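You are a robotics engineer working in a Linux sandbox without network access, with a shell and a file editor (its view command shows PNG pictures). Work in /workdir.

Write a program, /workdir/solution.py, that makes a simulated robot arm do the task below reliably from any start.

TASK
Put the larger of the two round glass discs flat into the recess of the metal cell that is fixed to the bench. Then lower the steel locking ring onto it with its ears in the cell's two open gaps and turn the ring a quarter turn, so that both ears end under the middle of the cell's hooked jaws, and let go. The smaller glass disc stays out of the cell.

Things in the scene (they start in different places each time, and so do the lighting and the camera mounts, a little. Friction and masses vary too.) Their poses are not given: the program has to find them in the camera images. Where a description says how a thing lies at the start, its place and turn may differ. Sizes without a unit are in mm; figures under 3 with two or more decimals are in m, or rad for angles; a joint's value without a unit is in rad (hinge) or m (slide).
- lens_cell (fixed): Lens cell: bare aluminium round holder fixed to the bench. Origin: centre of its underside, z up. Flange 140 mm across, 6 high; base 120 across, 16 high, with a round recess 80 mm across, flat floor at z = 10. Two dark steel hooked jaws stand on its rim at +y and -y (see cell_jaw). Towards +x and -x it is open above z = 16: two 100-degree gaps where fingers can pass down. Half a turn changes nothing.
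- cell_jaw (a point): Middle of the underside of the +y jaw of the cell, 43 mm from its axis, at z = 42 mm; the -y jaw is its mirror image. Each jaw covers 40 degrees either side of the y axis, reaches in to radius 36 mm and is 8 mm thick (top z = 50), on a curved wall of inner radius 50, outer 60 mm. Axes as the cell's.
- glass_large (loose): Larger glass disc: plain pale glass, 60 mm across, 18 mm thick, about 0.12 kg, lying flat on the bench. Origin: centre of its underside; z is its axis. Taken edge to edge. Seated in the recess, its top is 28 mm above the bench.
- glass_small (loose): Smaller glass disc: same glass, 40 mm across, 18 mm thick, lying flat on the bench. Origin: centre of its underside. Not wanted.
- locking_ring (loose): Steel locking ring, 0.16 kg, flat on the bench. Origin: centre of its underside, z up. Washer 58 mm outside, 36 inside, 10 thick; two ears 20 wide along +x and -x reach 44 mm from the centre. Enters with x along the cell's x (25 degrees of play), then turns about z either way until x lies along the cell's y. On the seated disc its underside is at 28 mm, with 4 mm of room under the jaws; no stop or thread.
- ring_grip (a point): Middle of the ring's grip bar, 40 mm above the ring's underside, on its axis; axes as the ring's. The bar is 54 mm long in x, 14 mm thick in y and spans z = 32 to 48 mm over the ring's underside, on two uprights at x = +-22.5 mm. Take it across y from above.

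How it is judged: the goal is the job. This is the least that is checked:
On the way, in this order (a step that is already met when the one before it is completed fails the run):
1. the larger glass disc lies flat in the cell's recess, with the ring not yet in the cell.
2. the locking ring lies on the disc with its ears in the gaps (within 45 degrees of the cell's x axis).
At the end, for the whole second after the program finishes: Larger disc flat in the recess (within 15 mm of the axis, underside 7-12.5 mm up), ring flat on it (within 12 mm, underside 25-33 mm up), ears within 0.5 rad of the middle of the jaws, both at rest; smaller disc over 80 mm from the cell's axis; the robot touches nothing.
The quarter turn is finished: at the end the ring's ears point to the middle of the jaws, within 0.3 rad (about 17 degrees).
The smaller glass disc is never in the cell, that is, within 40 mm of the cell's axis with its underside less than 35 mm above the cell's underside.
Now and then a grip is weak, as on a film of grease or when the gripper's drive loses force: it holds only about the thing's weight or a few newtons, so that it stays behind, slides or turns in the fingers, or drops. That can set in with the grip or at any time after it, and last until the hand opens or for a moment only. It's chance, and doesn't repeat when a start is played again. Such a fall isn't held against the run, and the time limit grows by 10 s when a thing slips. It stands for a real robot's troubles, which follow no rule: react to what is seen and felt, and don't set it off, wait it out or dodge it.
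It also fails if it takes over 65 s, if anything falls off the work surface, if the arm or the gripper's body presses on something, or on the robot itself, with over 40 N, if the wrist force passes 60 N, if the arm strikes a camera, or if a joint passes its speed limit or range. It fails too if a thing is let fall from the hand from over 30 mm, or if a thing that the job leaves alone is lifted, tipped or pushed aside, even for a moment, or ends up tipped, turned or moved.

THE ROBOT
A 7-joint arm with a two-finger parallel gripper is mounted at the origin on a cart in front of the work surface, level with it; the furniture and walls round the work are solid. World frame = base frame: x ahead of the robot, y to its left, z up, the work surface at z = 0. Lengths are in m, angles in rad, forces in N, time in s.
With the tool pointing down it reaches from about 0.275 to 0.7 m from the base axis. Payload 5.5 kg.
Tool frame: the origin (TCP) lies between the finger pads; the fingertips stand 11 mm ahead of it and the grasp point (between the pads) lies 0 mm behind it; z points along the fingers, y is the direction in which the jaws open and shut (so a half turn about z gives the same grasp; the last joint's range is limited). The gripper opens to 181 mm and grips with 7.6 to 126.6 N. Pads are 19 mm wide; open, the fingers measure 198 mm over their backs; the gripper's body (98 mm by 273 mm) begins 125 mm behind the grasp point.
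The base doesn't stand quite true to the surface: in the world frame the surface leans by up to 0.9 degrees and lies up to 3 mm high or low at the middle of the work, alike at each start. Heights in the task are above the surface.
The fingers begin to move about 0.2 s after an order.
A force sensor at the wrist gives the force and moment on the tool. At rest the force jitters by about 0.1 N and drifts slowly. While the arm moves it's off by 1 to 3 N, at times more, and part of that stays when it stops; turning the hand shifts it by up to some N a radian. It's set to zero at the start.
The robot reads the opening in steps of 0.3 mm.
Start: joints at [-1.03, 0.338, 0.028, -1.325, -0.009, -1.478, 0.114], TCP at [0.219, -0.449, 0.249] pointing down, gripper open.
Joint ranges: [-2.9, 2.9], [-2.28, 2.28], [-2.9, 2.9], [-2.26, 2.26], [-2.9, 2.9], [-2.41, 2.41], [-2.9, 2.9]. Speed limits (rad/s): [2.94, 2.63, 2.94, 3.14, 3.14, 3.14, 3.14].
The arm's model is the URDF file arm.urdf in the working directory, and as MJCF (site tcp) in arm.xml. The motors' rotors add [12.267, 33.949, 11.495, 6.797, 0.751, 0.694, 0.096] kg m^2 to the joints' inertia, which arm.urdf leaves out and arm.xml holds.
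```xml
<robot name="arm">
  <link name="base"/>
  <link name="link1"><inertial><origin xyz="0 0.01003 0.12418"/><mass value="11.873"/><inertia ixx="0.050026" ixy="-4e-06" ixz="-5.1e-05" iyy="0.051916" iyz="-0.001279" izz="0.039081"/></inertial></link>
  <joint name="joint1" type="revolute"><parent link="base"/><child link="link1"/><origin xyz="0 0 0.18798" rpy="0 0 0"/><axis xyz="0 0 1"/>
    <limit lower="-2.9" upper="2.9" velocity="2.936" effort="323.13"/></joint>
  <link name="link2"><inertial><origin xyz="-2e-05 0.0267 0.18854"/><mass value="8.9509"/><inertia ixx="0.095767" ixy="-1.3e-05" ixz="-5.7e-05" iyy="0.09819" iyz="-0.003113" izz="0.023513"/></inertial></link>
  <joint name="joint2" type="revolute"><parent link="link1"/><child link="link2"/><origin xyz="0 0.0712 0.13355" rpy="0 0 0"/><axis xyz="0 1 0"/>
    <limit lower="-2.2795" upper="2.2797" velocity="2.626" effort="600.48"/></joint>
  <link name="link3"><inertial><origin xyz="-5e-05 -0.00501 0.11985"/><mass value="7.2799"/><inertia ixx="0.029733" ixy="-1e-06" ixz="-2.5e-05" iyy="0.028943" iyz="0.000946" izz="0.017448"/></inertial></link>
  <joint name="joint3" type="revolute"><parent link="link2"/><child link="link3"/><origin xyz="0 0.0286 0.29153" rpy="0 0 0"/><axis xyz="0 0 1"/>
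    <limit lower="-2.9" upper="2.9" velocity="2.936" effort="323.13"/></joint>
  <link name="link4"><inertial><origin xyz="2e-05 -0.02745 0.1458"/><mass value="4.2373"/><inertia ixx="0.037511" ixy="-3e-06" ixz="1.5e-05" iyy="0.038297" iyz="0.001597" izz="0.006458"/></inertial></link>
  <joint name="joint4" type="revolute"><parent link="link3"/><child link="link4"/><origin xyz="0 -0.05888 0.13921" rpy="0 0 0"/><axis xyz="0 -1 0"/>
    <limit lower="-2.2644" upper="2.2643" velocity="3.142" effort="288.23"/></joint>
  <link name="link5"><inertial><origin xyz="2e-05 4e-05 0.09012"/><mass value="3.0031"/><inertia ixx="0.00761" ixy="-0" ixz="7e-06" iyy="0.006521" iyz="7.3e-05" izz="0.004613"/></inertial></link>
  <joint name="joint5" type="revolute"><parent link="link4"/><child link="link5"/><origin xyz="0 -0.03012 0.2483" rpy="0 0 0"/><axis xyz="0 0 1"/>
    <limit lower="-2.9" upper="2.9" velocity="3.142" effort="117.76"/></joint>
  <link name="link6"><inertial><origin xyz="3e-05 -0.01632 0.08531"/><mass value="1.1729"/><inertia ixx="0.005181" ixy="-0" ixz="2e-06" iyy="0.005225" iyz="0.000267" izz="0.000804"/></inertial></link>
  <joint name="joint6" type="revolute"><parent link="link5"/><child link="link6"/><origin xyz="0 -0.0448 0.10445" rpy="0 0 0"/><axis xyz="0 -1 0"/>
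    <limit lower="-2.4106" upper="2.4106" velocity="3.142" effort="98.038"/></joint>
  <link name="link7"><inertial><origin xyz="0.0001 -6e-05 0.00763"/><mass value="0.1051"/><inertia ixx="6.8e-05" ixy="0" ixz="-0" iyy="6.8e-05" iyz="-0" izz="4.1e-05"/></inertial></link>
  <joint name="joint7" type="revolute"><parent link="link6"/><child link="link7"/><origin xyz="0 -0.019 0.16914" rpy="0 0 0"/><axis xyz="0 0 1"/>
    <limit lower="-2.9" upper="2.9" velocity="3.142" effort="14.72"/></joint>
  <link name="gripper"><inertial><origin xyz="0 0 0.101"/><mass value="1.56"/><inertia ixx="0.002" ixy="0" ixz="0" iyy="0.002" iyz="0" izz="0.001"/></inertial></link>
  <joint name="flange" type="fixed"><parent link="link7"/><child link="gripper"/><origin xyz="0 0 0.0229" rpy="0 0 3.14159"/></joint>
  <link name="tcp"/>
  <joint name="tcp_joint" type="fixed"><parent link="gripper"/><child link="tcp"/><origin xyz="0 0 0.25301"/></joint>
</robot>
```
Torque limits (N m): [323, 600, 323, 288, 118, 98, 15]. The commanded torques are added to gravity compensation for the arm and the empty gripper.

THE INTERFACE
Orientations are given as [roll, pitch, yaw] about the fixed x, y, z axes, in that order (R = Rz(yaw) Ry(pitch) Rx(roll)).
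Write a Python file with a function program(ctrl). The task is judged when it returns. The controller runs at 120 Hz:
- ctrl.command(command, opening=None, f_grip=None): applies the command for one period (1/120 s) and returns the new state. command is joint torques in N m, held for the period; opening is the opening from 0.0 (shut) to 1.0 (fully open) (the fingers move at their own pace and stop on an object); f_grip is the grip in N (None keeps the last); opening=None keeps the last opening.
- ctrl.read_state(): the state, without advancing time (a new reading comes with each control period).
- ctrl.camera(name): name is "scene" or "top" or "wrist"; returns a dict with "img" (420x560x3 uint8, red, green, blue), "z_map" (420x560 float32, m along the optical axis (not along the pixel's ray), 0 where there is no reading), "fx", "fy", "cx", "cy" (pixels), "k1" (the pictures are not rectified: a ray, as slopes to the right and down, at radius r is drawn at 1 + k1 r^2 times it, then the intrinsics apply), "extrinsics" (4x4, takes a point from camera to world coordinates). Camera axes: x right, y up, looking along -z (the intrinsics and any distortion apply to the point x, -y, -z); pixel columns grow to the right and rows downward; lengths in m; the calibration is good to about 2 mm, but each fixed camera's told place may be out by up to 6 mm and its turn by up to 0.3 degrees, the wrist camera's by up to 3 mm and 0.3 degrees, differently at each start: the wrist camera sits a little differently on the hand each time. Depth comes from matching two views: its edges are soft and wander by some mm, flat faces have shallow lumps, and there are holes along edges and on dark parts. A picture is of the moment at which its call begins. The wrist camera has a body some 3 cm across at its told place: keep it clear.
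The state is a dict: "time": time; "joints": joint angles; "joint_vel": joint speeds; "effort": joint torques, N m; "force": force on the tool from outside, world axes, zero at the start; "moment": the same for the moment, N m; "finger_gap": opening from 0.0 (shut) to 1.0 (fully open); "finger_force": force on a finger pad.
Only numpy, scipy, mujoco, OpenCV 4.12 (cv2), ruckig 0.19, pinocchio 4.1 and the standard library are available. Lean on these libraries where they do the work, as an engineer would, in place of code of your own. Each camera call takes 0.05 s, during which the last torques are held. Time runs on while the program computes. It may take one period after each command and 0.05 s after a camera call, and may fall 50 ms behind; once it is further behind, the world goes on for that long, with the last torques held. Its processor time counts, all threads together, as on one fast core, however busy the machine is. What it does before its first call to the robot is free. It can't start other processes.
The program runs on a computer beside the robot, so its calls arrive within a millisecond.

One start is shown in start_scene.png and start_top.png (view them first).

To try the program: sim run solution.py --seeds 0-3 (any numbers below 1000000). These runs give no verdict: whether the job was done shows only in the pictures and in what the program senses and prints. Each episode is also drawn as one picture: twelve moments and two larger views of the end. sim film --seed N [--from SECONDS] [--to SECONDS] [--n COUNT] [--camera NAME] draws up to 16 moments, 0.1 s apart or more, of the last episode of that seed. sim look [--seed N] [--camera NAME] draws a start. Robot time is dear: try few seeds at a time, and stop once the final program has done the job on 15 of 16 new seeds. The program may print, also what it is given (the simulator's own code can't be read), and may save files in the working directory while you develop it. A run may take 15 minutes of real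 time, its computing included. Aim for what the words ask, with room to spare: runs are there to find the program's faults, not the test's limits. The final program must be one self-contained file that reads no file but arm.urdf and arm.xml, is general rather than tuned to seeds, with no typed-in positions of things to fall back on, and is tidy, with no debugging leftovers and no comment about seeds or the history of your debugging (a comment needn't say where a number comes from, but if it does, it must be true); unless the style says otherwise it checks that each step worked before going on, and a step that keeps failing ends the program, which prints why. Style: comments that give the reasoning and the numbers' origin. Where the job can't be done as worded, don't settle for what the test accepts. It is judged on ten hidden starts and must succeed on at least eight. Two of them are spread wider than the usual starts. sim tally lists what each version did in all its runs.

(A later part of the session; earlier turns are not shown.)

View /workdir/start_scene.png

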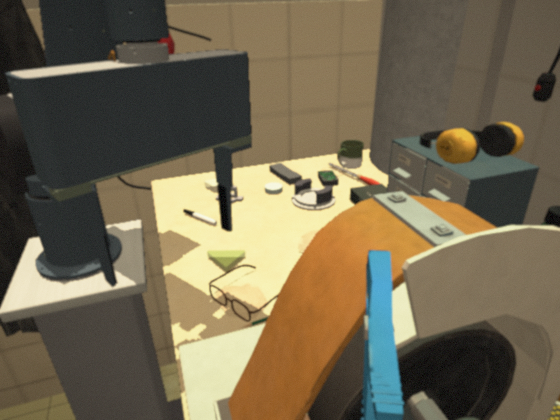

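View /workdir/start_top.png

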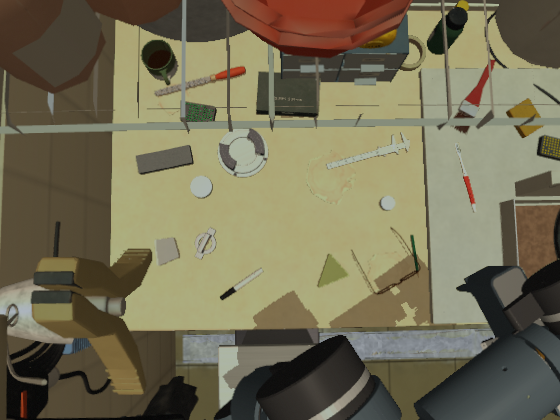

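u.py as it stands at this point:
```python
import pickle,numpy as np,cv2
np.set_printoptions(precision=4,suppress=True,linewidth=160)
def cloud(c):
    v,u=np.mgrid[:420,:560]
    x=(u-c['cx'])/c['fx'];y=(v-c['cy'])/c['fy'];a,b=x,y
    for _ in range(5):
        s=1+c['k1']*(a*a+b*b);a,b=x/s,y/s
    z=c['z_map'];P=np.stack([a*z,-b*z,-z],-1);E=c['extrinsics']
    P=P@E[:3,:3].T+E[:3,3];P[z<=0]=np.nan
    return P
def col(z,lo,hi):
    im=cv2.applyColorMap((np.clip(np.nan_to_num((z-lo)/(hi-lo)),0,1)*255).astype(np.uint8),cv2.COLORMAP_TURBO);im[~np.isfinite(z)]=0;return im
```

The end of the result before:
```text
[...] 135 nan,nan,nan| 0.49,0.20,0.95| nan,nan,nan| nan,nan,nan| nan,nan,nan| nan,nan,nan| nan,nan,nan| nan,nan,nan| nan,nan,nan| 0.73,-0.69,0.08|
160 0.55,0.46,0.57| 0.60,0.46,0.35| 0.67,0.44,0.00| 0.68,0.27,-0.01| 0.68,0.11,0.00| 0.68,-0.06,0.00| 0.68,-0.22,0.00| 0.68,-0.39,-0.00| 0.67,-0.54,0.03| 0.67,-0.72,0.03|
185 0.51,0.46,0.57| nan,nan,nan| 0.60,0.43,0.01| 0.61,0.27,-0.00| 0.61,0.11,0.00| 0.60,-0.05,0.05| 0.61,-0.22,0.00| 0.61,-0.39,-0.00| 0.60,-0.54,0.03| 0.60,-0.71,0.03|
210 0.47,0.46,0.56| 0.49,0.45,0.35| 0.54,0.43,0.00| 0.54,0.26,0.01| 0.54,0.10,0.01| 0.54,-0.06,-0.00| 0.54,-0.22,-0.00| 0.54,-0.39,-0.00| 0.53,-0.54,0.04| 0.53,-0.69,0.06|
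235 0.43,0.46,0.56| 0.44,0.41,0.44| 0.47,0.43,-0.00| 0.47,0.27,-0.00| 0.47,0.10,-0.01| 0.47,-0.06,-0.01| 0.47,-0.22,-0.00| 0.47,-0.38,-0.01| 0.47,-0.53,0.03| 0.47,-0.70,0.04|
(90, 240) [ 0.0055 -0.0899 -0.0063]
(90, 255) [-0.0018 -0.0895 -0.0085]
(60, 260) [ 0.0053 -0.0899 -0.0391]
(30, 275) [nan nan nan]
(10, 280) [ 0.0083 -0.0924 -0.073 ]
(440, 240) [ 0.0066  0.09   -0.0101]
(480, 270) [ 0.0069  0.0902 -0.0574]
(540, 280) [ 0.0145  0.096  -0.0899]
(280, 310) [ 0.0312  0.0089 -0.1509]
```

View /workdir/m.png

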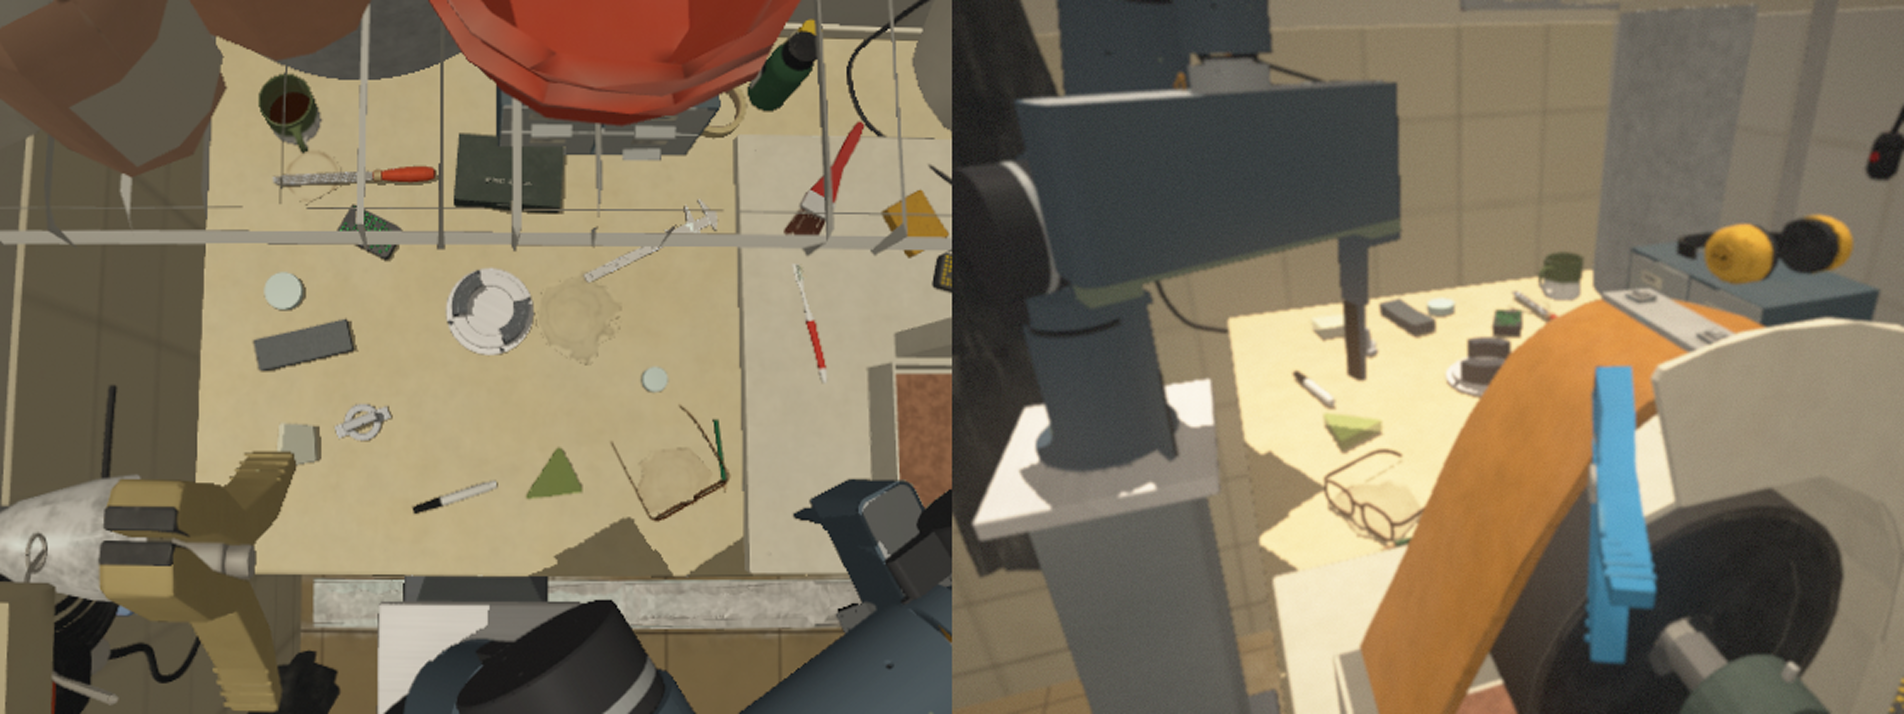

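```bash
cd /workdir; cat > p1.py <<'E'
import pickle,time,numpy as np,mujoco
from scipy.spatial.transform import Rotation as Rot
np.set_printoptions(precision=4,suppress=True,linewidth=160)
DT=1/120
def down(yaw):
    c,s=np.cos(yaw),np.sin(yaw);return np.array([[c,s,0],[s,-c,0],[0,0,-1.]])
class A:
    def __init__(s,ctrl):
        s.m=mujoco.MjModel.from_xml_path('arm.xml');s.d=mujoco.MjData(s.m);s.c=ctrl;s.s=ctrl.read_state()
        s.q=s.s['joints'].copy();s.v=np.zeros(7);s.I=np.zeros(7);s.log=[];s.op=1.
    def fk(s,q):
        s.d.qpos[:]=q;mujoco.mj_kinematics(s.m,s.d);mujoco.mj_comPos(s.m,s.d);return s.d.site_xpos[0].copy(),s.d.site_xmat[0].reshape(3,3).copy()
    def ik(s,p,R,q):
        q=q.copy();J=np.zeros((7,7));J[6,2]=1
        for _ in range(2):
            a,B=s.fk(q);mujoco.mj_jacSite(s.m,s.d,J[:3],J[3:6],0)
            e=np.r_[p-a,.5*np.cross(B.T,R.T).sum(0),0]
            q+=np.linalg.solve(J.T@J+1e-5*np.eye(7),J.T@e)
        return q
    def step(s,q):
        v=(q-s.q)/DT;a=(v-s.v)/DT;e=s.q-s.s['joints'];ev=(v+s.v)/2-s.s['joint_vel']
        s.d.qpos[:]=s.s['joints'];s.d.qvel[:]=v;s.m.opt.gravity[:]=0;mujoco.mj_forward(s.m,s.d)
        W=np.array([30,30,30,30,35,35,40.])
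        acc=a+W*W*e+2*.9*W*ev;t=np.zeros(7);mujoco.mj_mulM(s.m,s.d,t,acc)
        k=np.zeros(7);mujoco.mj_mulM(s.m,s.d,k,W*W*e);s.I+=5*k*DT
        t+=s.d.qfrc_bias+s.I
        s.q,s.v=q,v;s.s=s.c.command(t,opening=s.op,f_grip=30)
        s.log.append(np.r_[s.s['time'],e,v,t,s.I,s.s['force'],s.s['finger_gap'],s.s['finger_force'],s.fk(s.s['joints'])[0]-s.fk(q)[0]])
    def move(s,p,R,T):
        a,B=s.fk(s.q);w=Rot.from_matrix(R@B.T).as_rotvec();n=int(T/DT)
        for i in range(1,n+1):
            u=i/n;u=u**3*(10-15*u+6*u*u);s.step(s.ik(a+u*(np.array(p)-a),Rot.from_rotvec(u*w).as_matrix()@B,s.q))
        s.wait(.25)
    def wait(s,T):
        for _ in range(int(T/DT)): s.step(s.q)
    def snap(s):
        s.s=s.c.command(s.I);c=s.c.camera('wrist');c['tcp']=s.fk(s.s['joints']);s.s=s.c.read_state();print(s.q,s.s['joints']-s.q,s.s['force']);return c
def program(ctrl):
    a=A(ctrl);S=[]
    a.move([.45,-.26,.13],down(0),1.5);S.append(a.snap())
    a.move([.55,-.02,.11],down(0),1.2);S.append(a.snap());S.append(a.snap())
    a.move([.62,-.08,.11],down(1.57),1.3);S.append(a.snap())
    a.move([.62,.04,.11],down(-1.57),2.4);S.append(a.snap())
    a.move([.38,.19,.11],down(0),1.5);S.append(a.snap())
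    a.op=.4
    a.move([.59,.27,.10],down(0),1.2);S.append(a.snap())
    a.op=0
    a.move([.5,0,.2],down(0),1.2);S.append(a.snap())
    a.op=1
    a.move([.45,.1,.5],Rot.from_rotvec([1.6,0,0]).as_matrix()@down(0),3);S.append(a.snap())
    a.move([.36,.1,.55],Rot.from_rotvec([0,0,.5]).as_matrix()@Rot.from_rotvec([1.6,0,0]).as_matrix()@down(0),1.5);S.append(a.snap())
    pickle.dump((S,np.array(a.log)),open('d/p1.pkl','wb'))
E
cat > dry.py <<'E'
import p1,numpy as np
class C:
    def read_state(s): return dict(joints=np.array([-1.03,0.338,0.028,-1.325,-0.009,-1.478,0.114]))
Q=[]
def step(s,q): s.q=q;Q.append(q)
def snap(s): s.fk(s.q);print(s.q,s.d.xpos[4],s.d.xpos[6])
p1.A.step=step;p1.A.snap=snap;p1.program(C());Q=np.array(Q);print(abs(Q).max(0),abs(np.diff(Q,axis=0)).max(0)*120)
E
python dry.py
```

```text
[-0.4409  0.4499  0.028  -1.5086 -0.0132 -1.1833 -0.4107] [ 0.1882 -0.0435  0.7087] [ 0.4576 -0.2426  0.575 ]
[ 0.0421  0.5341  0.028  -1.4326 -0.0154 -1.1751  0.0722] [0.2188 0.0502 0.6914] [ 0.5486 -0.001   0.555 ]
[ 0.0421  0.5341  0.028  -1.4326 -0.0154 -1.1751  0.0722] [0.2188 0.0502 0.6914] [ 0.5486 -0.001   0.555 ]
[-0.0579  0.7068  0.028  -1.1294 -0.0188 -1.3057 -1.6016] [0.2829 0.0246 0.648 ] [ 0.6206 -0.061   0.555 ]
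[ 0.1352  0.6972  0.028  -1.1468 -0.0187 -1.2978  1.7317] [0.2698 0.078  0.6507] [0.6169 0.0588 0.5551]
[ 0.566   0.2714  0.028  -1.8376 -0.0087 -1.0327  0.5975] [0.0768 0.0973 0.7361] [0.3693 0.2057 0.5551]
[ 0.4978  0.7742  0.028  -1.0335 -0.0201 -1.3341  0.5225] [0.2461 0.1803 0.6283] [0.5805 0.2865 0.545 ]
[ 0.0864  0.3567  0.028  -1.4409 -0.01   -1.3442  0.1149] [0.1478 0.0539 0.7246] [0.4978 0.0189 0.645 ]
[-0.6644  0.6337  0.028  -1.2896  1.3361 -2.1739 -0.4103] [ 0.2271 -0.1258  0.6677] [ 0.4576 -0.3454  0.5044]
[-0.4893  0.7557  0.028  -0.909   1.4672 -2.5358 -0.1225] [ 0.281  -0.1033  0.6339] [ 0.5756 -0.2898  0.5559]
[1.03   0.7742 0.028  1.8376 1.4672 2.5358 1.7317] [0.7708 0.7642 0.     1.2521 0.853  0.6517 2.6046]
```

```bash
cd /workdir; sed -i 's/a.move(\[.36,.1,.55\],Rot.from_rotvec(\[0,0,.5\]).as_matrix()@Rot.from_rotvec(\[1.6,0,0\]).as_matrix()@down(0),1.5)/a.move([.40,.0,.52],Rot.from_rotvec([0,0,.15]).as_matrix()@Rot.from_rotvec([1.6,0,0]).as_matrix()@down(-1.57),2)/' p1.py; python dry.py | tail -2
```

```text
[-0.7695  0.7758  0.028  -0.9608  1.3923 -2.4571  1.3431] [ 0.246  -0.1813  0.6279] [ 0.4708 -0.4398  0.5255]
[1.03   0.7758 0.028  1.8376 1.3923 2.4571 1.7317] [0.7708 0.7642 0.     1.2521 0.853  0.6517 2.6046]
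```

```bash
cd /workdir; sed -i 's/a.move(\[.40,.0,.52\],Rot.from_rotvec(\[0,0,.15\])/a.move([.42,.1,.52],Rot.from_rotvec([0,0,.1])/' p1.py; python dry.py | tail -2; sim run p1.py --seeds 0; python -c "
from u import *
S,L=pickle.load(open('d/p1.pkl','rb'))
I=[np.hstack([c['img'][...,::-1],col(cloud(c)[...,2],-.01,.06) if i<8 else col(cloud(c)[...,1],.1,.5)]) for i,c in enumerate(S)]
cv2.imwrite('m.png',np.vstack([np.hstack([I[a],I[b]]) for a,b in ((0,1),(3,5),(6,7),(8,9))]))
print(abs(L[:,1:8]).max(0))
for r in L[::40]: print(r[0].round(2),(r[1:8]*1e3).round(1),r[22:29].round(1),r[29:34].round(2))
"
```

View /workdir/m.png

```text
[-0.6467  0.6323  0.028  -1.2282  1.3439 -2.2645  1.2155] [ 0.2289 -0.1215  0.668 ] [ 0.471  -0.3425  0.5248]
[1.03   0.7742 0.028  1.8376 1.3439 2.2645 1.7317] [0.7708 0.7642 0.     1.2521 0.853  0.6517 2.6046]
seed 0: ran (19.43 s)
  peaks (forces smoothed over 0.04 s; joint_speed as a share of its limit): {'wrist_N': 1.99, 'joint_speed': 0.83}
  printed:
    [-0.441   0.4498  0.0281 -1.5086 -0.0132 -1.1833 -0.4107] [ 0.0002  0.0001  0.     -0.      0.      0.0002 -0.0004] [-6.0497 -2.0924 -0.2232]
    [ 0.0421  0.534   0.0281 -1.4327 -0.0155 -1.1751  0.0722] [ 0.0002  0.0001  0.      0.0001 -0.0001  0.0001  0.0006] [-5.9088 -2.2875 -0.1889]
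    [ 0.0421  0.534   0.0281 -1.4327 -0.0155 -1.1751  0.0722] [ 0.0002  0.0001  0.      0.0001 -0.0001  0.0001  0.0006] [-5.9531 -2.2818 -0.1536]
    [-0.0579  0.7067  0.0281 -1.1294 -0.0189 -1.3057 -1.6016] [-0.0001  0.0001  0.0001  0.0003  0.     -0.0002 -0.0017] [ -5.0534 -10.7881  -0.2015]
    [ 0.1352  0.6972  0.0281 -1.1469 -0.0187 -1.2978  1.7318] [ 0.     -0.      0.0001 -0.     -0.0002  0.0005  0.0008] [ 2.961  -0.7918 -0.1569]
    [ 0.5659  0.2714  0.0281 -1.8376 -0.0088 -1.0327  0.5975] [ 0.0002 -0.0001 -0.     -0.0003 -0.      0.0002 -0.0007] [-6.1651 -2.2693 -0.0734]
    [ 0.4977  0.7742  0.0281 -1.0336 -0.0202 -1.3341  0.5225] [-0.      0.0003  0.0001  0.0009  0.0001 -0.0006 -0.0001] [-6.0717 -2.3573  0.0874]
    [ 0.0863  0.3566  0.0281 -1.4409 -0.0101 -1.3442  0.1149] [-0.0002 -0.0002 -0.0003 -0.0002 -0.      0.0001 -0.0006] [-6.0883 -2.1513 -0.2269]
    [-0.6645  0.6336  0.0281 -1.2896  1.3361 -2.1738 -0.4103] [-0.      0.      0.0001 -0.0001  0.0002 -0.0001 -0.    ] [-6.2384 -5.5617  4.0529]
    [-0.6467  0.6323  0.0281 -1.2282  1.3439 -2.2645  1.2155] [-0.      0.      0.0001  0.0004 -0.     -0.      0.0006] [ 2.2975 -4.8891  5.616 ]
seed 0 drawn, picture: /workdir/pics/film_2_0.png
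1 run
[0.0016 0.0017 0.0003 0.0052 0.0068 0.0075 0.0094]
0.01 [0. 0. 0. 0. 0. 0. 0.] [0. 0. 0. 0. 0. 0. 0.] [-0.1   0.    0.03  1.    0.  ]
0.34 [ 0.5 -0.4  0.1 -1.4  0.2  2.2 -2.5] [ 13.4 -25.2   1.9 -17.4   0.5   3.4  -0.7] [-2.09  0.33  0.94  1.    0.  ]
0.68 [ 0.3  1.5  0.   0.   0.1  0.3 -0.6] [ 20.5 -15.    3.8 -24.    1.3   4.9  -1. ] [-4.91  0.33  0.69  1.    0.  ]
1.01 [-0.   0.3 -0.   0.5 -2.1 -0.2  0.1] [ 22.6  33.    3.9 -22.4  -0.2   5.1  -1.1] [-3.6  -0.29 -0.55  1.    0.  ]
1.34 [-0.2 -0.  -0.1  1.7 -1.2 -0.5  0.5] [18.8 37.   1.5 14.2 -5.2  4.7 -1. ] [-5.67 -1.47 -1.11  1.    0.  ]
1.68 [-0.2 -0.1 -0.   0.1 -0.1 -0.2  0.4] [14.3 32.6  0.4 20.3 -6.   4.4 -0.9] [-6.2  -2.18 -0.12  1.    0.  ]
2.07 [ 0.2 -1.4  0.1 -4.5  0.   1.   7.3] [15.   1.1  0.4  3.5 -5.9  4.5  0.1] [-6.5  -4.51 -0.23  1.    0.  ]
2.4 [ 0.3  1.3 -0.   3.3 -0.3 -0.7  1.3] [ 20.8   4.2   1.4 -15.1  -5.7   4.5   1. ] [-6.64 -2.53 -1.55  1.    0.  ]
2.73 [-0.1  0.2 -0.1  1.2  0.2 -5.3 -0.4] [21.8 35.   0.4 19.3 -6.2 -0.8  1.1] [-4.86 -0.12 -1.29  1.    0.  ]
3.07 [-0.2 -0.1 -0.  -0.1  0.1 -0.4 -0.6] [16.7 34.8 -1.6 21.5 -6.1 -4.2  0.9] [-5.95 -2.2  -0.15  1.    0.  ]
3.52 [-1.2  0.  -0.1  0.1  0.1 -0.1 -9.1] [ 8.8 31.8 -2.9 20.8 -6.  -4.5  0.4] [-6.33 -1.05 -0.43  1.    0.  ]
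3.85 [-0.3  0.1 -0.   0.2  0.3 -0.1 -3.3] [-12.7  35.6  -5.8  22.6  -6.7  -4.6  -1.1] [-6.59 -4.48  0.23  1.    0.  ]
4.18 [-0.   0.  -0.   0.1  0.1 -0.1 -0.3] [-15.4  39.5  -6.7  24.9  -6.2  -4.8  -1.6] [ -6.12 -10.45  -0.01   1.     0.  ]
4.52 [ 0.  -0.1 -0.1 -0.3  0.   0.2  1.9] [-15.   38.1  -7.5  23.9  -6.1  -4.7  -1.3] [ -4.62 -11.1   -0.31   1.     0.  ]
4.85 [ 0.1 -0.1 -0.1 -0.3 -0.   0.2  1.7] [-13.9  33.5  -8.4  20.8  -6.1  -4.5  -0.9] [ -5.06 -10.98  -0.17   1.     0.  ]
5.24 [ 1.4 -0.4 -0.  -0.9 -0.   0.5  6.3] [-4.2 24.9 -8.4 16.4 -5.9 -4.1  0.2] [ -4.88 -11.54   0.06   1.     0.  ]
5.58 [ 0.2 -0.5 -0.  -2.4  0.1  3.   1.9] [ 13.1 -23.6  -7.8 -11.   -5.4  -2.2   1.1] [-6.61 -9.72  0.53  1.    0.  ]
5.91 [ 0.  -0.  -0.  -0.2  0.1  1.6  1.2] [ 15.1 -32.9  -8.1 -20.4  -5.2   3.4   1.5] [-6.83 -6.77  0.33  1.    0.  ]
6.24 [ 0.   0.  -0.1 -0.   0.2  0.1  0.4] [ 15.6 -33.   -8.9 -20.8  -4.9   4.4   1.7] [-6.43 -1.84  0.33  1.    0.  ]
6.58 [-0.   0.4 -0.1  0.7  0.2 -0.3 -0.6] [ 15.7 -29.6 -10.  -19.4  -4.5   4.4   1.7] [-2.2  -0.07 -0.03  1.    0.  ]
6.91 [ 0.   0.7 -0.1  3.2  0.2 -1.7 -1.2] [ 15.3  20.3 -10.8   4.8  -4.3   3.3   1.4] [0.9  0.12 0.5  1.   0.  ]
7.24 [-0.   0.  -0.1  0.4  0.2 -2.6 -1.2] [ 14.5  32.1 -12.3  19.7  -4.1  -0.2   1.1] [ 2.81 -0.62 -0.26  1.    0.  ]
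7.58 [-0.   0.  -0.1  0.   0.2 -0.8 -0.8] [ 13.9  33.1 -13.8  20.7  -3.7  -3.9   0.9] [ 2.75 -0.88 -0.17  1.    0.  ]
7.97 [ 0.  -1.2 -0.  -4.1  0.6  7.  -6.3] [ 14.6 -13.8 -14.7  -6.7  -3.2  -0.4  -0.3] [ 3.12 -1.29  0.28  1.    0.  ]
8.3 [ 0.  -0.2 -0.  -0.7  3.4  1.  -1.6] [ 17.1 -43.3 -14.  -27.    0.3   4.6  -1.1] [ 0.91 -0.67  0.13  1.    0.  ]
8.63 [ 0.1  0.1 -0.   0.2  0.9 -0.1  0.1] [ 19.9 -47.5 -12.7 -29.3   5.5   5.   -1.3] [-4.3  -1.97 -1.23  1.    0.  ]
8.97 [-0.1  0.2  0.   0.4  0.1 -0.3  1. ] [ 19.4 -40.4 -12.5 -25.2   6.1   4.7  -1.1] [-7.32 -2.5   0.73  1.    0.  ]
9.3 [-0.2  0.1  0.   0.3  0.  -0.2  0.7] [ 15.1 -32.6 -12.3 -21.1   6.1   4.5  -0.9] [-6.06 -2.3   0.02  1.    0.  ]
9.69 [-1.6  1.4  0.   4.8 -0.4 -4.5 -0.7] [  3.2   1.3 -12.   -2.9   5.7   3.6  -0.8] [-7.51 -3.32 -0.11  1.    0.  ]
10.02 [-0.1  0.4  0.   1.2 -4.8 -2.1 -0.1] [-13.8  43.  -13.7  25.9   1.3  -3.9  -0.9] [-6.85 -0.88 -1.47  0.66  0.  ]
10.36 [ 0.1  0.  -0.1  0.  -1.1 -0.2  0. ] [-14.9  53.8 -16.1  32.9  -5.3  -5.2  -0.9] [-4.85 -2.71 -0.28  0.4   0.  ]
10.69 [ 0.  -0.3 -0.1 -0.9 -0.1  0.6  0.1] [-14.5  43.4 -17.6  26.7  -6.1  -4.9  -0.9] [-5.84 -2.33  0.18  0.4   0.  ]
11.08 [-0.  -1.  -0.1 -2.1 -0.1  0.9 -0.3] [-14.3  27.1 -19.   16.1  -6.1  -4.1  -0.9] [-6.2  -1.74 -1.67  0.4   0.  ]
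11.42 [-0.3 -0.6  0.1 -1.7  2.2  3.  -0.4] [-16.4 -37.5 -17.5 -21.1  -4.7   2.9  -0.9] [-5.72 -2.39 -2.13  0.2   0.  ]
11.75 [-0.3  0.   0.3  0.5  3.7 -6.7 -0.3] [-20.7 -50.8 -12.3 -27.3   3.3   1.3  -1.1] [-5.87 -4.58  0.54  0.    0.  ]
12.08 [ 0.2  0.2  0.3  0.4  0.2 -0.8  0.6] [-19.7 -41.5  -6.1 -22.8   5.9  -4.1  -1. ] [-6.36 -3.46  0.34  0.    0.  ]
12.42 [ 0.2  0.2  0.3  0.2  0.  -0.1  0.6] [-14.4 -31.9  -0.5 -20.    6.1  -4.4  -0.9] [-6.22 -2.12 -0.22  0.    0.  ]
12.81 [-0.1  0.   0.2  4.1  0.3 -0.7 -0.3] [-13.8 -30.8   4.3  -3.4   6.3  -4.6  -0.9] [-6.22 -1.72 -0.45  0.07  0.  ]
13.14 [-0.2 -0.   0.2  0.6  0.4 -0.3 -0.3] [-16.3 -32.3   8.7  20.2   6.8  -4.7  -1. ] [-5.78 -2.75  0.22  0.46  0.  ]
13.48 [-0.1  1.4  0.3  0.4  0.4 -0.4 -0.2] [-19.5  -0.9  13.5  23.6   7.6  -5.2  -1. ] [-6.76 -1.78  1.74  0.86  0.  ]
13.81 [-0.   0.2  0.1 -0.   0.3 -0.2  0.2] [-21.4  34.   18.4  24.4   8.2  -5.6  -1. ] [-7.05 -3.43  2.62  1.    0.  ]
14.14 [ 0.1  0.  -0.1 -0.2  0.   0.1  0.3] [-20.7  39.6  17.3  22.8   8.4  -5.6  -1. ] [-6.07 -2.67  3.03  1.    0.  ]
14.48 [ 0.1 -0.1 -0.1 -2.9 -0.1  0.4  0.1] [-18.2  39.9  16.5 -10.1   8.2  -5.3  -0.9] [-6.2  -4.14  4.09  1.    0.  ]
14.81 [ 0.1 -0.  -0.1 -0.2 -0.4  0.2  0. ] [-15.7  37.4  15.3 -22.3   7.6  -5.   -0.9] [-5.96 -4.45  4.97  1.    0.  ]
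15.14 [ 0.1 -0.  -0.1  0.1 -0.4  0.1  0. ] [-14.3  34.9  13.8 -22.4   7.   -4.7  -0.9] [-6.88 -5.09  4.21  1.    0.  ]
15.48 [ 0.  -0.  -0.1  0.1 -0.2  0.1  0. ] [-14.1  33.4  12.2 -21.1   6.4  -4.6  -0.9] [-6.2  -5.56  4.08  1.    0.  ]
15.87 [ 0.  -0.  -0.1  0.1 -0.2  0.1  0.1] [-14.   32.5  10.6 -20.1   6.1  -4.5  -0.9] [-6.24 -5.49  4.16  1.    0.  ]
16.2 [ 0.4 -1.1 -0.1  3.6 -1.6  0.2  4.4] [-10.9  -3.9   8.9  -6.4   5.2  -4.7   0.5] [-6.14 -5.77  3.87  1.    0.  ]
16.53 [ 0.6 -0.1 -0.1  0.7 -5.6  0.1  1.2] [  9.4 -31.5   8.1  18.8  -0.8  -4.6   1.1] [-4.71 -4.95  6.23  1.    0.  ]
16.87 [ 0.1  0.6 -0.1  0.1 -0.5 -0.1  0.4] [ 13.8 -27.6   6.4  21.2  -5.7  -4.7   1.3] [-1.16 -5.93  7.03  1.    0.  ]
17.2 [-0.   0.4 -0.1 -0.1  6.1 -0.2 -0.4] [14.1 25.8  5.7 21.  -1.3 -4.7  1.3] [ 1.23 -5.73  6.07  1.    0.  ]
17.53 [-0.   0.  -0.1 -0.1  1.2  0.  -0.9] [14.  32.7  4.7 20.4  5.5 -4.6  1.1] [ 2.38 -4.85  4.79  1.    0.  ]
17.87 [ 0.  -0.  -0.1 -0.4  0.1  0.  -0.6] [14.  32.7  3.2 16.7  6.2 -4.6  0.9] [ 2.31 -4.98  5.56  1.    0.  ]
```

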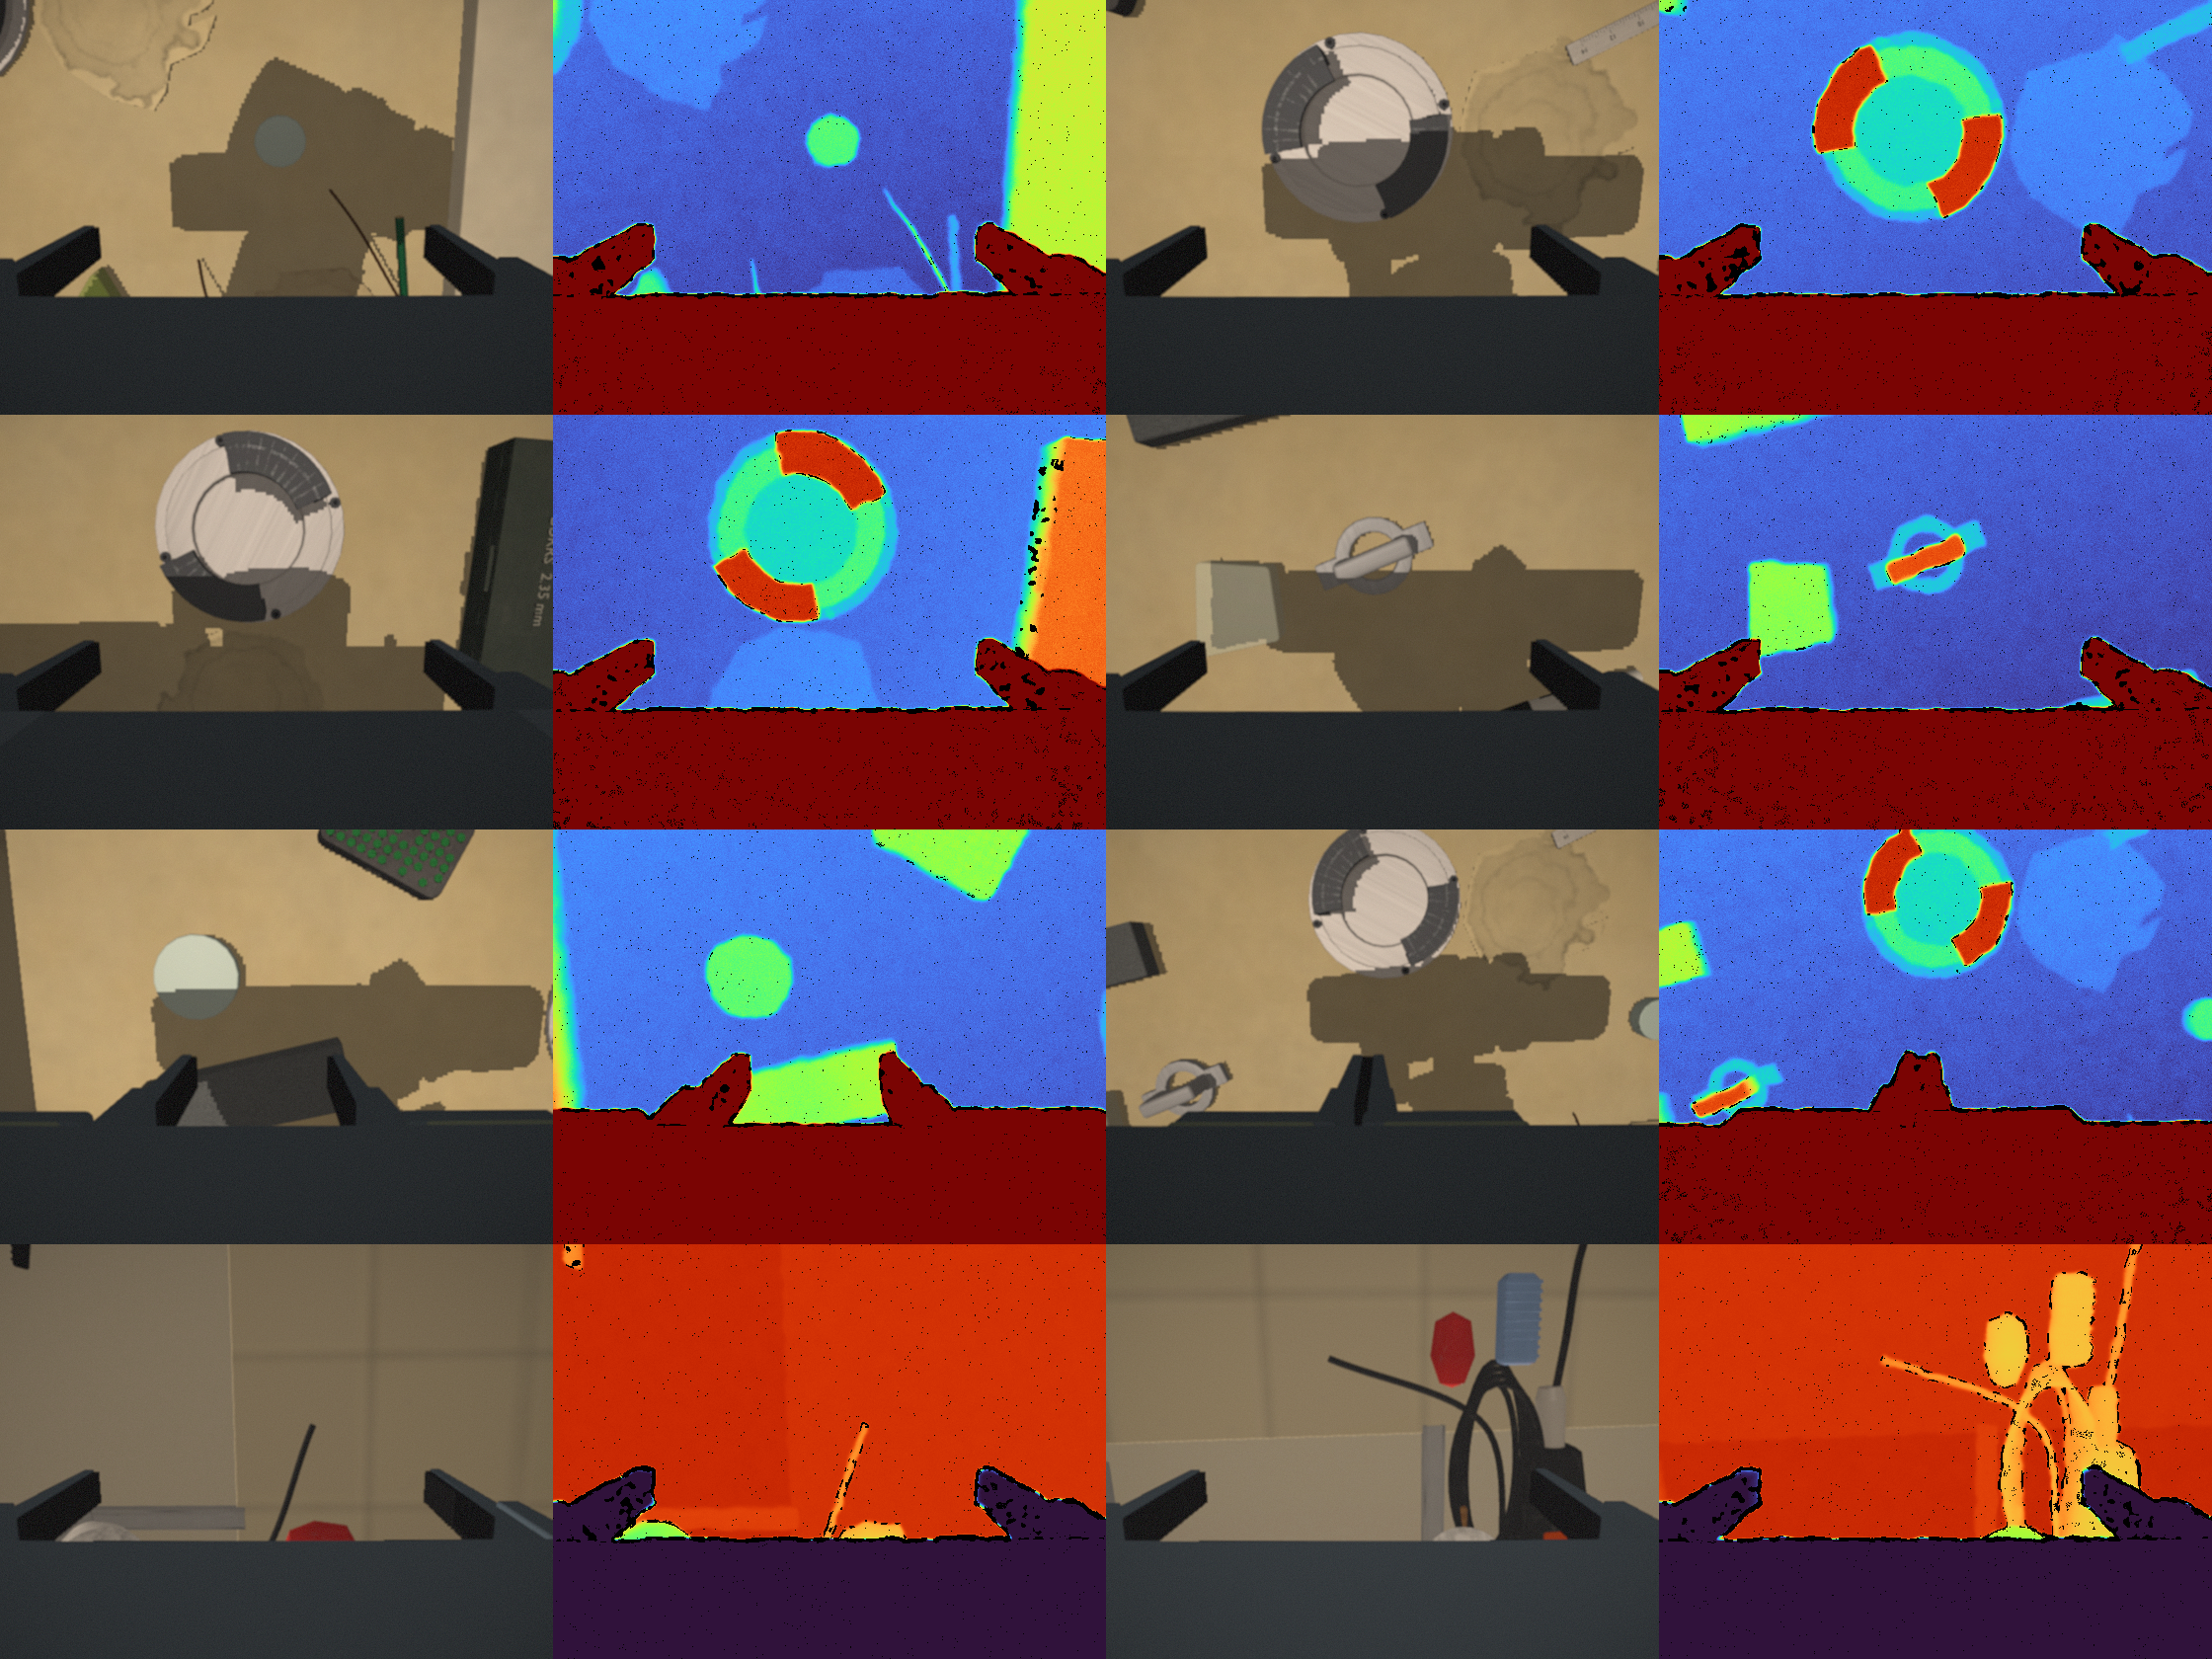

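View /workdir/pics/film_2_0.png

```bash
cd /workdir; python -c "
from u import *
S,L=pickle.load(open('d/p1.pkl','rb'))
for j in range(7):
    v=L[:,8+j];k=abs(v)>.08
    if k.any():
        print(j,np.linalg.lstsq(np.c_[np.sign(v),v,v*0+1][k],L[k,22+j],rcond=None)[0])
for i in (6,7):
  c=S[i];P=(cloud(c)-c['tcp'][0])@c['tcp'][1];P=P[np.isfinite(P[...,0])]
  for z in np.arange(.02,-.16,-.01):
    Q=P[abs(P[:,2]-z)<.005]
    if len(Q)>5: print(i,round(z,3),len(Q),np.percentile(Q[:,0],[2,98]),np.percentile(Q[:,1],[1,99]))
for c in S[8:]:
  P=cloud(c);P=P[(P[...,1]>.2)&(P[...,1]<.43)]
  for y in (.3,.35,.4,.43):
    Q=P[P[:,1]<y]
    if len(Q):print(y,Q.min(0),Q.max(0))
D=pickle.load(open('d/start.pkl','rb'));T=cloud(D['top'])
for v in range(280,350,6): print(v,' '.join('%.2f,%.2f,%.2f|'%tuple(T[v,u]) for u in (10,30,45,55,110,120,130,140,146)))
for c in S[:8]:
  X=np.eye(4);X[:3,3],X[:3,:3]=c['tcp'];print((np.linalg.inv(X)@c['extrinsics'])[:3,3])
print(np.nanstd((cloud(S[1])-cloud(S[2]))[:200,:100,2]),np.nanstd(cloud(S[1])[50:100,30:100,2]))
k=(L[:,0]>9.4)&(L[:,0]<10.4);print(L[k][::8][:,[0,32]].T)
"
```

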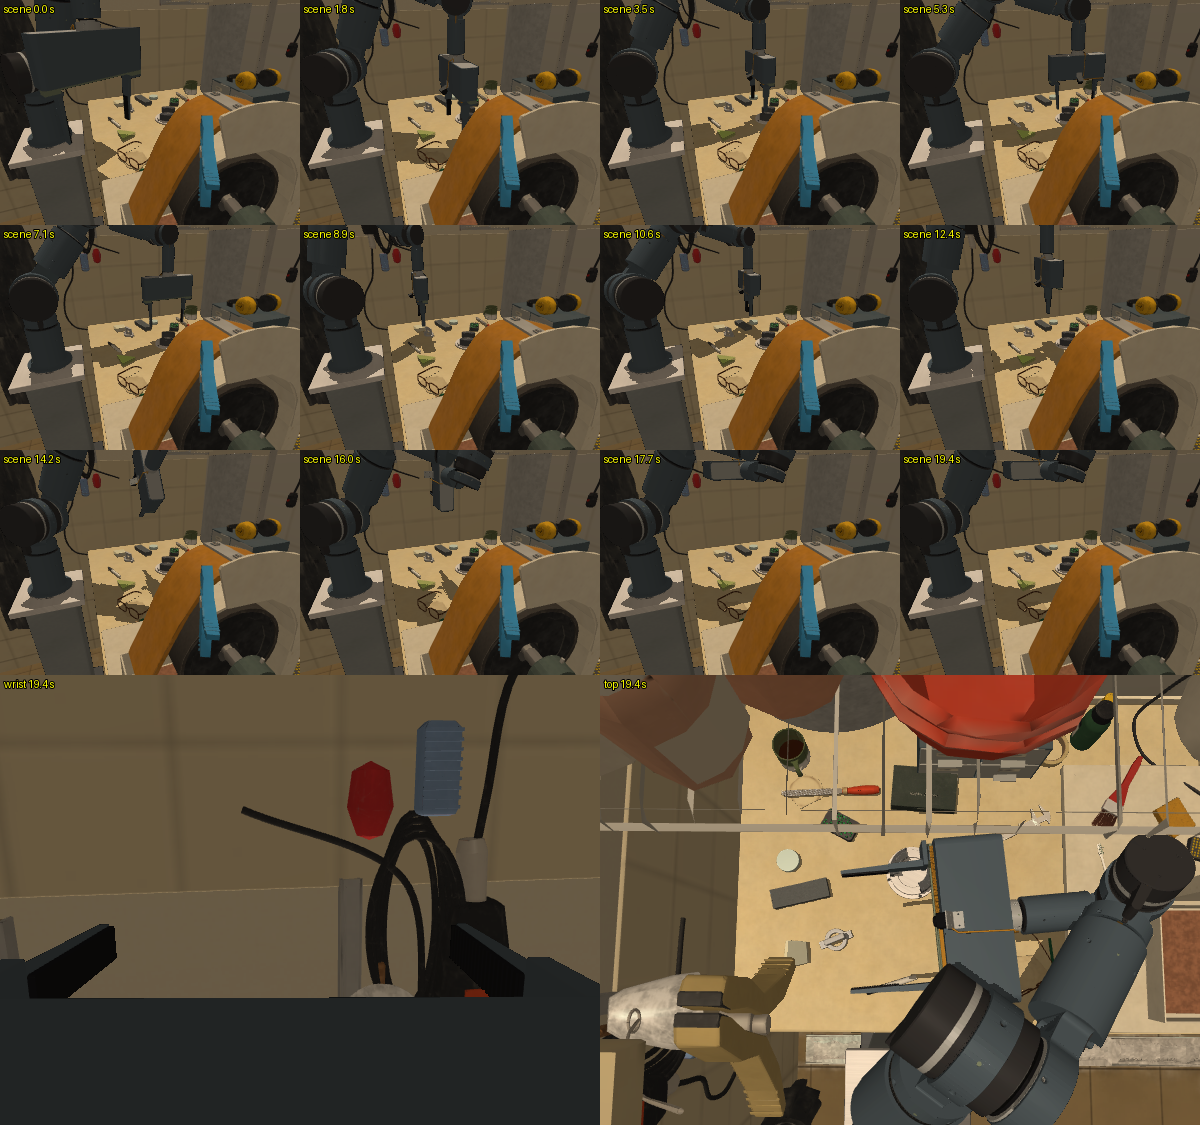

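```text
0 [13.6487 10.9021  0.0562]
1 [22.9631 37.0873  0.9531]
3 [13.4089 15.566   0.8731]
4 [3.1913 2.2325 3.1913]
5 [ 2.7966  4.5229 -0.3375]
6 [ 0.6424  0.4186 -0.0506]
6 0.02 51 [-0.0363  0.0061] [-0.1584  0.1631]
6 0.01 138 [-0.0341  0.0088] [-0.1448  0.1268]
6 0.0 245 [-0.0216  0.0095] [-0.0945  0.0945]
6 -0.01 406 [-0.0173  0.0091] [-0.0502  0.0674]
6 -0.02 442 [-0.0133  0.0089] [-0.0543  0.0833]
6 -0.03 533 [-0.0104  0.0091] [-0.0607  0.0543]
6 -0.04 606 [-0.0088  0.009 ] [-0.0509  0.0889]
6 -0.05 570 [-0.0073  0.0097] [-0.0548  0.0654]
6 -0.06 541 [-0.0038  0.0123] [-0.053   0.0728]
6 -0.07 891 [0.0003 0.015 ] [-0.0521  0.0504]
6 -0.08 898 [0.0041 0.0152] [-0.0585  0.0678]
6 -0.09 851 [0.0078 0.0152] [-0.0619  0.0703]
6 -0.1 729 [0.0116 0.0178] [-0.0641  0.0803]
6 -0.11 259 [0.015  0.0225] [-0.0726  0.0883]
6 -0.12 449 [0.0188 0.026 ] [-0.064   0.0816]
6 -0.13 2723 [0.024  0.0273] [-0.0588  0.0758]
6 -0.14 1109 [0.0269 0.0307] [-0.0529  0.0702]
6 -0.15 9153 [0.0307 0.032 ] [-0.0451  0.0628]
7 0.02 20 [-0.0279  0.0065] [-0.0632  0.0604]
7 0.01 46 [-0.0345  0.0085] [-0.1384  0.0159]
7 0.0 138 [-0.0284  0.0092] [-0.1033  0.1349]
7 -0.01 173 [-0.0251  0.0091] [-0.0732  0.1313]
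7 -0.02 207 [-0.0119  0.0091] [-0.0101  0.1274]
7 -0.03 260 [0.0023 0.0095] [-0.0101  0.0141]
7 -0.04 300 [-0.0026  0.0099] [-0.0156  0.1184]
7 -0.05 203 [0.0049 0.0106] [-0.0094  0.0137]
7 -0.06 225 [0.0017 0.0131] [-0.0191  0.0782]
7 -0.07 476 [0.0011 0.0152] [-0.0252  0.0129]
7 -0.08 575 [0.0041 0.0153] [-0.0622  0.026 ]
7 -0.09 543 [0.0077 0.0156] [-0.0389  0.0884]
7 -0.1 228 [0.0121 0.019 ] [-0.0555  0.0943]
7 -0.11 188 [0.0148 0.0226] [-0.0608  0.0842]
7 -0.12 514 [0.0197 0.0261] [-0.0573  0.0732]
7 -0.13 3564 [0.0247 0.0272] [-0.0422  0.0604]
7 -0.14 1266 [0.027  0.0306] [-0.0477  0.0669]
7 -0.15 9072 [0.0307 0.032 ] [-0.0447  0.0625]
0.3 [0.3368 0.2027 0.2698] [0.4339 0.3    0.7826]
0.35 [0.3156 0.2027 0.2644] [0.4339 0.35   0.806 ]
0.4 [0.301  0.2027 0.1847] [0.6487 0.4    0.8461]
0.43 [0.2875 0.2027 0.1448] [0.6526 0.43   0.8697]
0.3 [0.1417 0.2005 0.5469] [0.6551 0.3    0.644 ]
0.35 [0.0611 0.2005 0.5469] [0.6718 0.35   0.6658]
0.4 [0.0302 0.2005 0.3286] [0.7072 0.4    0.6837]
0.43 [-0.0062  0.2005  0.323 ] [0.7241 0.4299 0.6972]
280 0.36,0.46,0.54| 0.35,0.45,0.48| 0.35,0.45,0.42| nan,nan,nan| nan,nan,nan| nan,nan,nan| 0.35,0.41,0.01| 0.36,0.13,0.96| 0.37,0.11,1.01|
286 0.35,0.46,0.54| nan,nan,nan| nan,nan,nan| 0.35,0.31,0.71| 0.36,0.10,1.12| 0.36,0.11,1.10| 0.36,0.12,1.05| 0.36,0.11,1.03| 0.36,0.11,1.03|
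292 0.34,0.43,0.58| 0.34,0.34,0.72| 0.34,0.32,0.72| 0.34,0.30,0.72| 0.36,0.10,1.13| 0.36,0.10,1.11| 0.36,0.10,1.10| 0.36,0.11,1.04| 0.36,0.11,1.04|
298 0.34,0.36,0.71| 0.34,0.33,0.73| 0.34,0.31,0.73| 0.34,0.30,0.73| 0.36,0.10,1.13| 0.36,0.10,1.11| 0.36,0.10,1.09| 0.36,0.10,1.07| 0.36,0.10,1.05|
304 0.33,0.35,0.74| 0.33,0.33,0.74| 0.33,0.31,0.73| 0.33,0.30,0.73| 0.36,0.10,1.13| 0.36,0.10,1.11| 0.35,0.10,1.09| 0.35,0.10,1.07| 0.35,0.10,1.06|
310 0.32,0.35,0.74| 0.32,0.32,0.74| 0.32,0.31,0.74| 0.32,0.30,0.73| 0.35,0.10,1.13| 0.35,0.10,1.11| 0.35,0.10,1.09| 0.35,0.10,1.07| 0.35,0.10,1.06|
316 0.32,0.35,0.75| 0.32,0.32,0.74| 0.32,0.31,0.74| 0.32,0.30,0.73| nan,nan,nan| 0.35,0.11,1.09| 0.35,0.10,1.08| 0.35,0.10,1.07| 0.35,0.10,1.06|
322 0.31,0.35,0.75| 0.31,0.32,0.74| 0.31,0.31,0.74| nan,nan,nan| 0.35,0.11,1.11| 0.34,0.11,1.07| 0.34,0.11,1.07| 0.34,0.10,1.07| 0.34,0.10,1.05|
328 0.30,0.35,0.75| 0.30,0.32,0.74| 0.30,0.31,0.74| nan,nan,nan| 0.35,0.10,1.12| 0.34,0.11,1.07| 0.34,0.11,1.07| 0.34,0.10,1.07| 0.34,0.10,1.06|
334 0.29,0.35,0.74| 0.29,0.32,0.74| 0.29,0.31,0.73| 0.29,0.29,0.74| 0.34,0.10,1.12| 0.34,0.10,1.11| 0.34,0.11,1.08| 0.34,0.10,1.07| 0.34,0.10,1.06|
340 nan,nan,nan| 0.29,0.32,0.74| 0.29,0.31,0.73| 0.29,0.30,0.72| 0.34,0.10,1.12| 0.34,0.10,1.11| 0.34,0.10,1.09| 0.33,0.10,1.06| nan,nan,nan|
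346 0.34,0.14,1.15| 0.34,0.14,1.12| 0.28,0.32,0.71| 0.28,0.30,0.71| 0.34,0.10,1.12| 0.33,0.10,1.11| 0.33,0.10,1.09| 0.33,0.10,1.07| nan,nan,nan|
[ 0.068   0.0091 -0.2339]
[ 0.068   0.0091 -0.2339]
[ 0.068   0.0091 -0.2339]
[ 0.068   0.0091 -0.2339]
[ 0.068   0.0091 -0.2339]
[ 0.068   0.0091 -0.2339]
[ 0.068   0.0091 -0.2339]
[ 0.068   0.0091 -0.2339]
0.001093087465070589 0.0007640413327425831
[[ 9.4083  9.5333  9.6     9.6667  9.7333  9.8     9.8667  9.9333 10.     10.0667 10.1333 10.2    10.2667 10.3333]
 [ 1.0007  1.0007  1.0007  1.0007  0.9872  0.9256  0.8506  0.7717  0.6908  0.61    0.5292  0.4503  0.4118  0.4022]]
```

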